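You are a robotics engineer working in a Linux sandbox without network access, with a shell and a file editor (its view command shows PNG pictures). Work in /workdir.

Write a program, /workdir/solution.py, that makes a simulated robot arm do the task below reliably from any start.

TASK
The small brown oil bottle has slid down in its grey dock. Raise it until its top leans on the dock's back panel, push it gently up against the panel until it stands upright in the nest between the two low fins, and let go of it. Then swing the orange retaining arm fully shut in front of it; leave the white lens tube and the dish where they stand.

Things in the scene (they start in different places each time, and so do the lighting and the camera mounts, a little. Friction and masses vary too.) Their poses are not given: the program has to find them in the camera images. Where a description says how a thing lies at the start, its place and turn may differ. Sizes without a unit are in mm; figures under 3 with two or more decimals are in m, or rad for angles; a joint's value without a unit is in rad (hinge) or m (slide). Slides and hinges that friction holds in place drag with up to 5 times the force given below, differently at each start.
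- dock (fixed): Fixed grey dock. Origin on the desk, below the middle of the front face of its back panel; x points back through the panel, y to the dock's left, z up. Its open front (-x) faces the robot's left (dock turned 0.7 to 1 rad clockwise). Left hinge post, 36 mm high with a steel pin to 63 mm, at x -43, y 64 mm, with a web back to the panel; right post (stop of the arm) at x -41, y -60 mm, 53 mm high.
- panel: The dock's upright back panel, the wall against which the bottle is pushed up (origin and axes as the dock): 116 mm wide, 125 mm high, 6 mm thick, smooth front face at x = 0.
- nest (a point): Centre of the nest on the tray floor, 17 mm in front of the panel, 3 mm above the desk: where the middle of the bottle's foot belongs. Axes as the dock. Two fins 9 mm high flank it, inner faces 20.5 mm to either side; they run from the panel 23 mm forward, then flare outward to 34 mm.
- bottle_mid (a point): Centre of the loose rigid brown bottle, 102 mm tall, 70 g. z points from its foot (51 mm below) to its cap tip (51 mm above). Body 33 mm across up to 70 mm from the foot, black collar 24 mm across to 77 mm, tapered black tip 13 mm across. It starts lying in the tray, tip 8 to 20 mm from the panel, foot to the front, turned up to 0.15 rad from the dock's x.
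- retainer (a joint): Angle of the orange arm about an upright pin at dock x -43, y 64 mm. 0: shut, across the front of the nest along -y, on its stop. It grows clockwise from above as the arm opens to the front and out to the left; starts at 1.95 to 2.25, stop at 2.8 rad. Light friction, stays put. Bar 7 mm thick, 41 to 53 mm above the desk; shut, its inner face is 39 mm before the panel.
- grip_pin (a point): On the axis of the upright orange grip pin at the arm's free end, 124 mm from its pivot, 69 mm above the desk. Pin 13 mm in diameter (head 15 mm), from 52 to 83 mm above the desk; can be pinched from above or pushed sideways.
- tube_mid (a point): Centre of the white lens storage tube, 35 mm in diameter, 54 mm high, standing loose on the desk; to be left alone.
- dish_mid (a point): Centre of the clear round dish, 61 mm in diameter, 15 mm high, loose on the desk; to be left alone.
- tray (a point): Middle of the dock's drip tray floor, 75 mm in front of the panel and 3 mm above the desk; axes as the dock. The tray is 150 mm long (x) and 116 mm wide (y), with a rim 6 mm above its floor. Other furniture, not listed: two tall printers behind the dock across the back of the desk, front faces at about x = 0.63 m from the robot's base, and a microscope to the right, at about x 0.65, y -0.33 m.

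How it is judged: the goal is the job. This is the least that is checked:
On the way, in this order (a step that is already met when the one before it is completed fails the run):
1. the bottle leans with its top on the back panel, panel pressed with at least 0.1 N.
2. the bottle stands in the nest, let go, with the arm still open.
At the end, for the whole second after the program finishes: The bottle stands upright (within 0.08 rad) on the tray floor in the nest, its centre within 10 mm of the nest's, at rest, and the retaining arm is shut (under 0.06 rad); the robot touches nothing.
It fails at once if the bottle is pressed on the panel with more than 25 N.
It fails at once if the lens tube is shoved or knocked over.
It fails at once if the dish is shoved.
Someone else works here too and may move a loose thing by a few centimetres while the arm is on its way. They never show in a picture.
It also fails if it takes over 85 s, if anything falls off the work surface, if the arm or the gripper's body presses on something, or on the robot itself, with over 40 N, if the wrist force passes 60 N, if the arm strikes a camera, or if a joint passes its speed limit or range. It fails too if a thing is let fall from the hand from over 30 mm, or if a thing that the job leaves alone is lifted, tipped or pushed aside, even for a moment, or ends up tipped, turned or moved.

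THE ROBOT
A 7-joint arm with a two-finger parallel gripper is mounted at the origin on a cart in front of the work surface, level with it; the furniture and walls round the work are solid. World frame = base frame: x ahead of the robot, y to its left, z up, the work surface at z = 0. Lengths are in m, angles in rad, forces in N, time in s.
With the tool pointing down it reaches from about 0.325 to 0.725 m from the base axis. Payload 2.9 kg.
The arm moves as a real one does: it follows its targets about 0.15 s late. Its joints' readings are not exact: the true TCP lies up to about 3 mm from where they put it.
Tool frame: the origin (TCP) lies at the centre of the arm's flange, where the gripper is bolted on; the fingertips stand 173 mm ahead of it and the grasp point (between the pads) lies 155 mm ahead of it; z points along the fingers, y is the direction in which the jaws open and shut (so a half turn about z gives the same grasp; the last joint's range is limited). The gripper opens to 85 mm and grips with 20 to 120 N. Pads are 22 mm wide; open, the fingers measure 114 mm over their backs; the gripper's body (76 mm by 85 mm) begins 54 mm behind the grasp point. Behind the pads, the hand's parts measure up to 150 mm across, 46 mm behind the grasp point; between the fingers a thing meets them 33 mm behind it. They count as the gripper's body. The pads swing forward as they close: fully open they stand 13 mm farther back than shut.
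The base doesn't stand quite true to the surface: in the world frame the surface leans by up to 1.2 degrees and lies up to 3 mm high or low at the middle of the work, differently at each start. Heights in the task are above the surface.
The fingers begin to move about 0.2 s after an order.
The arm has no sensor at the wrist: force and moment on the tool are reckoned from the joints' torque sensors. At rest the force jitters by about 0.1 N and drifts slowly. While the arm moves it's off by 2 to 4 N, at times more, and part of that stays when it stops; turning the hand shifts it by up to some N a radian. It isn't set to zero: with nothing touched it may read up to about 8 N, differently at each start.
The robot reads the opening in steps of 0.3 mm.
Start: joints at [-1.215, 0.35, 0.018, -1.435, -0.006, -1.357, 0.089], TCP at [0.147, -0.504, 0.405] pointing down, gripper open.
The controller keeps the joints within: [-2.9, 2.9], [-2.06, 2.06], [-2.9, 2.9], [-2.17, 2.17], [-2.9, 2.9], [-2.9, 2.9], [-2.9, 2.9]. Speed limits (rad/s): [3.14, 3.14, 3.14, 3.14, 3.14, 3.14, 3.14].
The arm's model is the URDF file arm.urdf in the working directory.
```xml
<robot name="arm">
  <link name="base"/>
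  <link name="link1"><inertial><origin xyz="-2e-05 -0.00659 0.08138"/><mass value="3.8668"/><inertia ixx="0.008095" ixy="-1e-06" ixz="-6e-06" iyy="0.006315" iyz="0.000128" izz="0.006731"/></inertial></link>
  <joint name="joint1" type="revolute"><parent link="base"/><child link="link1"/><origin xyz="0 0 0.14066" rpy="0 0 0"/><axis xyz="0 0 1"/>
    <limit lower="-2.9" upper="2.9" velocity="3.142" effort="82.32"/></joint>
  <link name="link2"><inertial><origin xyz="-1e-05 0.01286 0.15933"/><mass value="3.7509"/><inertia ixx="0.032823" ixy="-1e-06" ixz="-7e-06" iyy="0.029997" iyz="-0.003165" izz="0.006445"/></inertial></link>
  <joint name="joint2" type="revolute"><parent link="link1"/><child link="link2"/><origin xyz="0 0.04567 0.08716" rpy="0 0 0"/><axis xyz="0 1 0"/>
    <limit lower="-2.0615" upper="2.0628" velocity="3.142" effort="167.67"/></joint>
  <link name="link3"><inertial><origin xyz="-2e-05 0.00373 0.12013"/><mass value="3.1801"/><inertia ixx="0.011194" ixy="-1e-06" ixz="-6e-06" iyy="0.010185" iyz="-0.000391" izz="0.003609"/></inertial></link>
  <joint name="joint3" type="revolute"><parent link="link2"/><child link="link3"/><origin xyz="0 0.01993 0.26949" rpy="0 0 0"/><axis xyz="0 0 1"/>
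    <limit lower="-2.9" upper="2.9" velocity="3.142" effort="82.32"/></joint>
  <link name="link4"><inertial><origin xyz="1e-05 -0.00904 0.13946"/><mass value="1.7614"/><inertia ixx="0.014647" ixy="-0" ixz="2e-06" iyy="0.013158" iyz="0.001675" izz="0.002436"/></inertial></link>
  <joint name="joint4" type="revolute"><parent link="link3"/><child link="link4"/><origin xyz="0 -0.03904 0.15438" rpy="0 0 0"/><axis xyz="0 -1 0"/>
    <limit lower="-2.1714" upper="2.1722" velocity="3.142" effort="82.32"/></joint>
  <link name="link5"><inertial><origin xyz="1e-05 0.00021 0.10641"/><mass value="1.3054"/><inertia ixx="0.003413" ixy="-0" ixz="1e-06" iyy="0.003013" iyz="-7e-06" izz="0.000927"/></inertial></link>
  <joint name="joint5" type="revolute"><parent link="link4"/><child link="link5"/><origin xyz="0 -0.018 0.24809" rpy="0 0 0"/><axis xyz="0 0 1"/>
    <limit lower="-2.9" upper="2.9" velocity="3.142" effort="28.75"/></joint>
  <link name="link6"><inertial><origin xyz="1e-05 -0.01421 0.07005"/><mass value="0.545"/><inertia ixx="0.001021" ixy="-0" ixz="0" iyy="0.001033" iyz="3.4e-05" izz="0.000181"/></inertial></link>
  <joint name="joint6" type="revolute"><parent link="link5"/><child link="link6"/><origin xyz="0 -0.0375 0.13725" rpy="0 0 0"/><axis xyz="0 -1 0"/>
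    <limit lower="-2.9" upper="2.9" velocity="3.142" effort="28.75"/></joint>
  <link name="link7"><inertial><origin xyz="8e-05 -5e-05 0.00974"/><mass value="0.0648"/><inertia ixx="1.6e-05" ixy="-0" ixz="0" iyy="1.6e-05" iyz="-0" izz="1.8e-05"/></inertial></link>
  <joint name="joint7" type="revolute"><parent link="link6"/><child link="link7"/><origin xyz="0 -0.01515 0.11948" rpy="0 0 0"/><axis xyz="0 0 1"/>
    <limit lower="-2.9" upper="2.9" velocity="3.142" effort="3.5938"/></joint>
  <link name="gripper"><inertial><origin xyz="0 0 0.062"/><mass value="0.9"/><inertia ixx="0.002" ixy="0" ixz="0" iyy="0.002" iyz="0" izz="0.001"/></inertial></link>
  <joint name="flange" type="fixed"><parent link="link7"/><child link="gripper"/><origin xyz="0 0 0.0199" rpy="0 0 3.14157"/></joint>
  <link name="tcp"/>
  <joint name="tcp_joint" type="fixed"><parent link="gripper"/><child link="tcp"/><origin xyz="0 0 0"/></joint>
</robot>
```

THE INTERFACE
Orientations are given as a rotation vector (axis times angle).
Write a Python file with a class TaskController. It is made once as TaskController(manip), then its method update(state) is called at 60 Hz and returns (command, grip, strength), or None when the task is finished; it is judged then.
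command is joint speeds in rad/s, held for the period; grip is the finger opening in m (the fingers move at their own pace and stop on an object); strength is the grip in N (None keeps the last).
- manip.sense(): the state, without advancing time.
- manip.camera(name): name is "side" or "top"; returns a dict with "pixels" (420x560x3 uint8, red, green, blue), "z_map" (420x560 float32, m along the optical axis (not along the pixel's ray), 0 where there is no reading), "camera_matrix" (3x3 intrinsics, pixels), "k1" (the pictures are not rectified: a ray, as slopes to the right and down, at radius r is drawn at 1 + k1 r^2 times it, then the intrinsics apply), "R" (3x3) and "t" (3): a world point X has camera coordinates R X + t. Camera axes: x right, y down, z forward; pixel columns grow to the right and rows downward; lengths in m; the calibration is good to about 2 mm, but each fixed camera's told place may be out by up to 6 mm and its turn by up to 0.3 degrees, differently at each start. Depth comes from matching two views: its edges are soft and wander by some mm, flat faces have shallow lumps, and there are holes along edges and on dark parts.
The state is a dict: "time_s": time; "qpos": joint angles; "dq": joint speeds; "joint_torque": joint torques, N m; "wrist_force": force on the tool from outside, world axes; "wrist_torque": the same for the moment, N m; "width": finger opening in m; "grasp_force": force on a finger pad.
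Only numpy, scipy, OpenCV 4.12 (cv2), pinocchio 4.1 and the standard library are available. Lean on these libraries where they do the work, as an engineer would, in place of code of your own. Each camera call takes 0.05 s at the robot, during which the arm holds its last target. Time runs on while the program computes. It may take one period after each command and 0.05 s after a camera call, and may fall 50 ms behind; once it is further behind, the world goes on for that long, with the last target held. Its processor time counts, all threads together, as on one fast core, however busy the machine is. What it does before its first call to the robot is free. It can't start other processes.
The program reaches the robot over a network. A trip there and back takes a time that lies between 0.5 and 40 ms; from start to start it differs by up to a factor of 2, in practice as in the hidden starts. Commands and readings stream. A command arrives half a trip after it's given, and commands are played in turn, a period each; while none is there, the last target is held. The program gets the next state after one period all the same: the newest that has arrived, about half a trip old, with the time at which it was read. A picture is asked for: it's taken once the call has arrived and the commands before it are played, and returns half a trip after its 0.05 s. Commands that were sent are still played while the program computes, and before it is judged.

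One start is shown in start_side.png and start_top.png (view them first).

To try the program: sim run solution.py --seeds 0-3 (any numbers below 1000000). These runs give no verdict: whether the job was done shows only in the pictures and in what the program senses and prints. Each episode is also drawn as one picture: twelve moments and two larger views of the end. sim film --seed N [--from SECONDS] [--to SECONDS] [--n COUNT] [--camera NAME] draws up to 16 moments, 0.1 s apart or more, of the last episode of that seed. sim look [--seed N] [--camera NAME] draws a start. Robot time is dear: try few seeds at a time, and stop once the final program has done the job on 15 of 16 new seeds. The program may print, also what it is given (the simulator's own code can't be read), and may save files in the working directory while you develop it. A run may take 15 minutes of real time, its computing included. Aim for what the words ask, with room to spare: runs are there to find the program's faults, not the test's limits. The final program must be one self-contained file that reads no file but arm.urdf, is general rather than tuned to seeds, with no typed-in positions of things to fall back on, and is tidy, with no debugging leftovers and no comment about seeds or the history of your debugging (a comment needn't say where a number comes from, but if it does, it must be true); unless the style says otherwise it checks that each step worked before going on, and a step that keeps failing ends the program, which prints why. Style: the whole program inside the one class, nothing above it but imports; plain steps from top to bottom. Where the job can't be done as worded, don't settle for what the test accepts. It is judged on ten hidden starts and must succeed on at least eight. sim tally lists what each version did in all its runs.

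View /workdir/start_side.png

View /workdir/start_top.png

```bash
cd /workdir; ls -la; sim --help; sim run --help; sim look --help; sim film --help; nproc; python3 -c "import matplotlib; print(matplotlib.__version__)"; pip list 2>/dev/null
```

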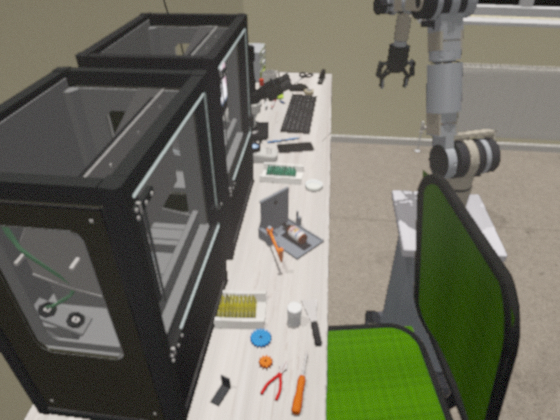

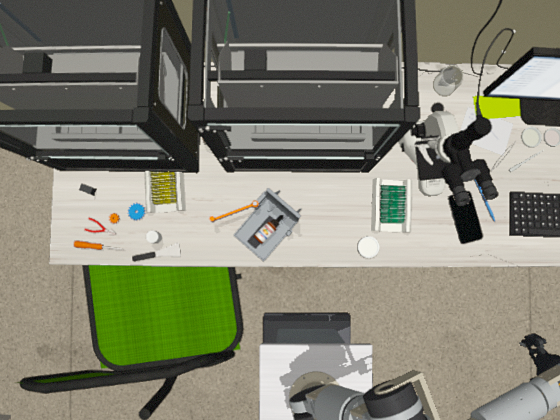

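```text
total 780
drwxr-xr-x  3 agent agent   4096 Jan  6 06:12 .
drwxr-xr-x 23 root  root    4096 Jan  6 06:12 ..
-rw-r--r--  1 agent agent   3468 Jan  1  1970 arm.urdf
drwxr-xr-x  2 agent agent   4096 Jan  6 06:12 pics
-rw-r--r--  1 agent agent 389991 Jan  1  1970 start_side.png
-rw-r--r--  1 agent agent 385025 Jan  1  1970 start_top.png
usage: sim [-h] {run,look,film,tally} ...

positional arguments:
  {run,look,film,tally}

options:
  -h, --help            show this help message and exit
usage: sim run [-h] [--seeds SEEDS] [--film] program

positional arguments:
  program

options:
  -h, --help     show this help message and exit
  --seeds SEEDS
  --film
usage: sim look [-h] [--seed SEED] [--camera CAMERA]

options:
  -h, --help       show this help message and exit
  --seed SEED
  --camera CAMERA
usage: sim film [-h] [--seed SEED] [--from START] [--to STOP] [--n N]
                [--camera CAMERA]

options:
  -h, --help       show this help message and exit
  --seed SEED
  --from START
  --to STOP
  --n N
  --camera CAMERA
4
Traceback (most recent call last):
  File "<string>", line 1, in <module>
    import matplotlib; print(matplotlib.__version__)
    ^^^^^^^^^^^^^^^^^
ModuleNotFoundError: No module named 'matplotlib'
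```

```bash
cd /workdir; mkdir -p dev data; cat > dev/cap.py <<'E'
import numpy as np, time, pickle, os
class TaskController:
    def __init__(s, m):
        s.m=m
    def update(s, st):
        out={'state':st}
        for n in ('top','side'):
            out[n]=[s.m.camera(n) for _ in range(4)]
        k=len(os.listdir('/workdir/data'))
        pickle.dump(out,open('/workdir/data/cap%d_%d.pkl'%(k,int(time.time()*1000)%100000),'wb'))
        print(k, st, {a:b for a,b in out['top'][0].items() if a not in('pixels','z_map')},{a:b for a,b in out['side'][0].items() if a not in('pixels','z_map')})
        return None
E
sim run dev/cap.py --seeds 0-3; ls data pics; sim tally
```

```text
seed 0: ran (1.78 s)
  peaks (forces smoothed over 0.04 s; joint_speed as a share of its limit): {'wrist_N': 0.84, 'joint_speed': 0.01}
  printed:
    1 {'time_s': 0.0, 'qpos': array([-1.21098528,  0.35485859,  0.0223599 , -1.44134428, -0.00586178,
           -1.35628487,  0.0907406 ]), 'dq': array([-2.78036765e-04, -3.55004534e-05, -4.41824761e-04, -2.89487063e-04,
            6.98449786e-04,  1.77908388e-03,  8.85995855e-05]), 'joint_torque': array([ -2.1591737 , -26.41784995,  -3.01790103,  15.51367533,
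            -3.39382579,   0.85090466,   0.18255791]), 'wrist_force': array([ 2.59687485,  3.62985401, -5.99316437]), 'wrist_torque': array([ 0.6061059 , -0.15764206,  0.165967  ]), 'grasp_force': 0.0, 'width': 0.085466} {'camera_matrix': array([[518.40429908,   0.        , 280.85907409],
           [  0.        , 518.40429908, 206.33368036],
           [  0.        ,   0.        ,   1.        ]]), 'k1': -0.11126845425416233, 'R': array([[ 0.00267335, -0.99995124, -0.00950628],
           [-0.99656099, -0.00187674, -0.0828412 ],
           [ 0.08281932,  0.00969505, -0.99651742]]), 't': array([0.12007887, 0.53813783, 1.43316682])} {'camera_matrix': array([[438.78577008,   0.        , 277.38279482],
           [  0.        , 438.78577008, 211.08333056],
           [  0.        ,   0.        ,   1.        ]]), 'k1': -0.03315399261886204, 'R': array([[-0.99623182, -0.08601364, -0.01112728],
           [-0.040878  ,  0.57881936, -0.81443056],
           [ 0.07649282, -0.81090678, -0.58015433]]), 't': array([0.52101489, 0.0274297 , 1.40744627])}
seed 1: ran (1.77 s)
  peaks (forces smoothed over 0.04 s; joint_speed as a share of its limit): {'wrist_N': 0.22, 'joint_speed': 0.0}
  printed:
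    3 {'time_s': 0.0, 'qpos': array([-1.21933086e+00,  3.49810017e-01,  2.21491091e-02, -1.44125074e+00,
           -1.02618984e-03, -1.35605605e+00,  9.10150274e-02]), 'dq': array([-0.00678621, -0.00092916, -0.00342382,  0.00015876, -0.00724867,
            0.0003989 ,  0.00019189]), 'joint_torque': array([ 9.35454959e-01, -3.66832682e+01, -1.13664864e+00,  1.19416294e+01,
           -9.79545981e-01, -5.72615688e-01,  2.78326870e-02]), 'wrist_force': array([ 0.16444135, -4.43106216, -1.57160668]), 'wrist_torque': array([ 0.01802285, -0.01140536,  0.01882928]), 'grasp_force': 0.0, 'width': 0.085466} {'camera_matrix': array([[518.40429908,   0.        , 280.85907409],
           [  0.        , 518.40429908, 206.33368036],
           [  0.        ,   0.        ,   1.        ]]), 'k1': -0.11126845425416233, 'R': array([[-0.01919466, -0.99979644,  0.00621578],
           [-0.99886356,  0.01890474, -0.04375152],
           [ 0.04362511, -0.00704852, -0.99902311]]), 't': array([0.11382506, 0.50239977, 1.44815986])} {'camera_matrix': array([[438.78577008,   0.        , 277.38279482],
           [  0.        , 438.78577008, 211.08333056],
           [  0.        ,   0.        ,   1.        ]]), 'k1': -0.03315399261886204, 'R': array([[-0.9975252 , -0.06951993,  0.01051008],
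           [-0.04909774,  0.58175073, -0.81188392],
           [ 0.05032786, -0.81039069, -0.58372428]]), 't': array([0.51629293, 0.0249602 , 1.43651363])}
seed 2: ran (1.76 s)
  peaks (forces smoothed over 0.04 s; joint_speed as a share of its limit): {'wrist_N': 0.2, 'joint_speed': 0.0}
  printed:
    0 {'time_s': 0.0, 'qpos': array([-1.21089999,  0.34981998,  0.02236465, -1.44117513, -0.00644926,
           -1.35679145,  0.09069954]), 'dq': array([-0.0022648 , -0.0007659 , -0.00136177, -0.00125687, -0.00017944,
           -0.00055691,  0.00018428]), 'joint_torque': array([ -0.08238965, -37.81177926,  -1.47823948,  14.01341318,
            -2.66967671,  -0.10387002,   0.06469776]), 'wrist_force': array([-0.20633248, -0.89049123, -5.40147874]), 'wrist_torque': array([ 0.11606645, -0.41091635,  0.06204381]), 'grasp_force': 0.0, 'width': 0.085466} {'camera_matrix': array([[518.40429908,   0.        , 280.85907409],
           [  0.        , 518.40429908, 206.33368036],
           [  0.        ,   0.        ,   1.        ]]), 'k1': -0.11126845425416233, 'R': array([[-0.02933846, -0.99938683, -0.01911061],
           [-0.99601857,  0.03083901, -0.08364193],
           [ 0.08418   ,  0.0165806 , -0.99631261]]), 't': array([0.12480403, 0.51834117, 1.4539106 ])} {'camera_matrix': array([[438.78577008,   0.        , 277.38279482],
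           [  0.        , 438.78577008, 211.08333056],
           [  0.        ,   0.        ,   1.        ]]), 'k1': -0.03315399261886204, 'R': array([[-0.99625196, -0.08275591, -0.02516909],
           [-0.02930441,  0.59667986, -0.80194414],
           [ 0.08138351, -0.79820086, -0.59686859]]), 't': array([0.54858978, 0.00741328, 1.41152213])}
seed 3: ran (1.75 s)
  peaks (forces smoothed over 0.04 s; joint_speed as a share of its limit): {'wrist_N': 0.37, 'joint_speed': 0.0}
  printed:
    2 {'time_s': 0.0, 'qpos': array([-1.21100818,  0.34983822,  0.02223977, -1.44121393, -0.00651205,
           -1.35712665,  0.09090366]), 'dq': array([ 1.41427163e-02, -2.59767080e-04,  9.34652817e-05, -1.12101638e-03,
           -1.74954070e-03, -8.23782922e-04, -4.57692676e-04]), 'joint_torque': array([ -2.09782307, -34.58255407,  -2.78124631,  11.53421002,
            -2.37536017,  -0.04160174,   0.09827   ]), 'wrist_force': array([2.008407  , 0.63746457, 1.44844288]), 'wrist_torque': array([-0.02010882, -0.13565669,  0.08048219]), 'grasp_force': 0.0, 'width': 0.085466} {'camera_matrix': array([[518.40429908,   0.        , 280.85907409],
           [  0.        , 518.40429908, 206.33368036],
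           [  0.        ,   0.        ,   1.        ]]), 'k1': -0.11126845425416233, 'R': array([[-0.0123825 , -0.99988326, -0.00895164],
           [-0.99611618,  0.01311532, -0.08706628],
           [ 0.08717352,  0.00783877, -0.9961623 ]]), 't': array([0.1144831 , 0.51508726, 1.44527354])} {'camera_matrix': array([[438.78577008,   0.        , 277.38279482],
           [  0.        , 438.78577008, 211.08333056],
           [  0.        ,   0.        ,   1.        ]]), 'k1': -0.03315399261886204, 'R': array([[-0.99236505, -0.12332062,  0.00190808],
           [-0.07454185,  0.58737174, -0.80587713],
           [ 0.09826051, -0.79986653, -0.59207973]]), 't': array([0.53497742, 0.02307146, 1.39995152])}
4 run
data:
cap0_3903.pkl
cap1_4094.pkl
cap2_4171.pkl
cap3_4183.pkl

pics:
version 1, dev/cap.py: 4 runs, on seeds 0-3; peak wrist force 1 N, highest fall 0 mm, largest shift of a thing to be left alone 0 mm
The program as it stands hasn't run.
```

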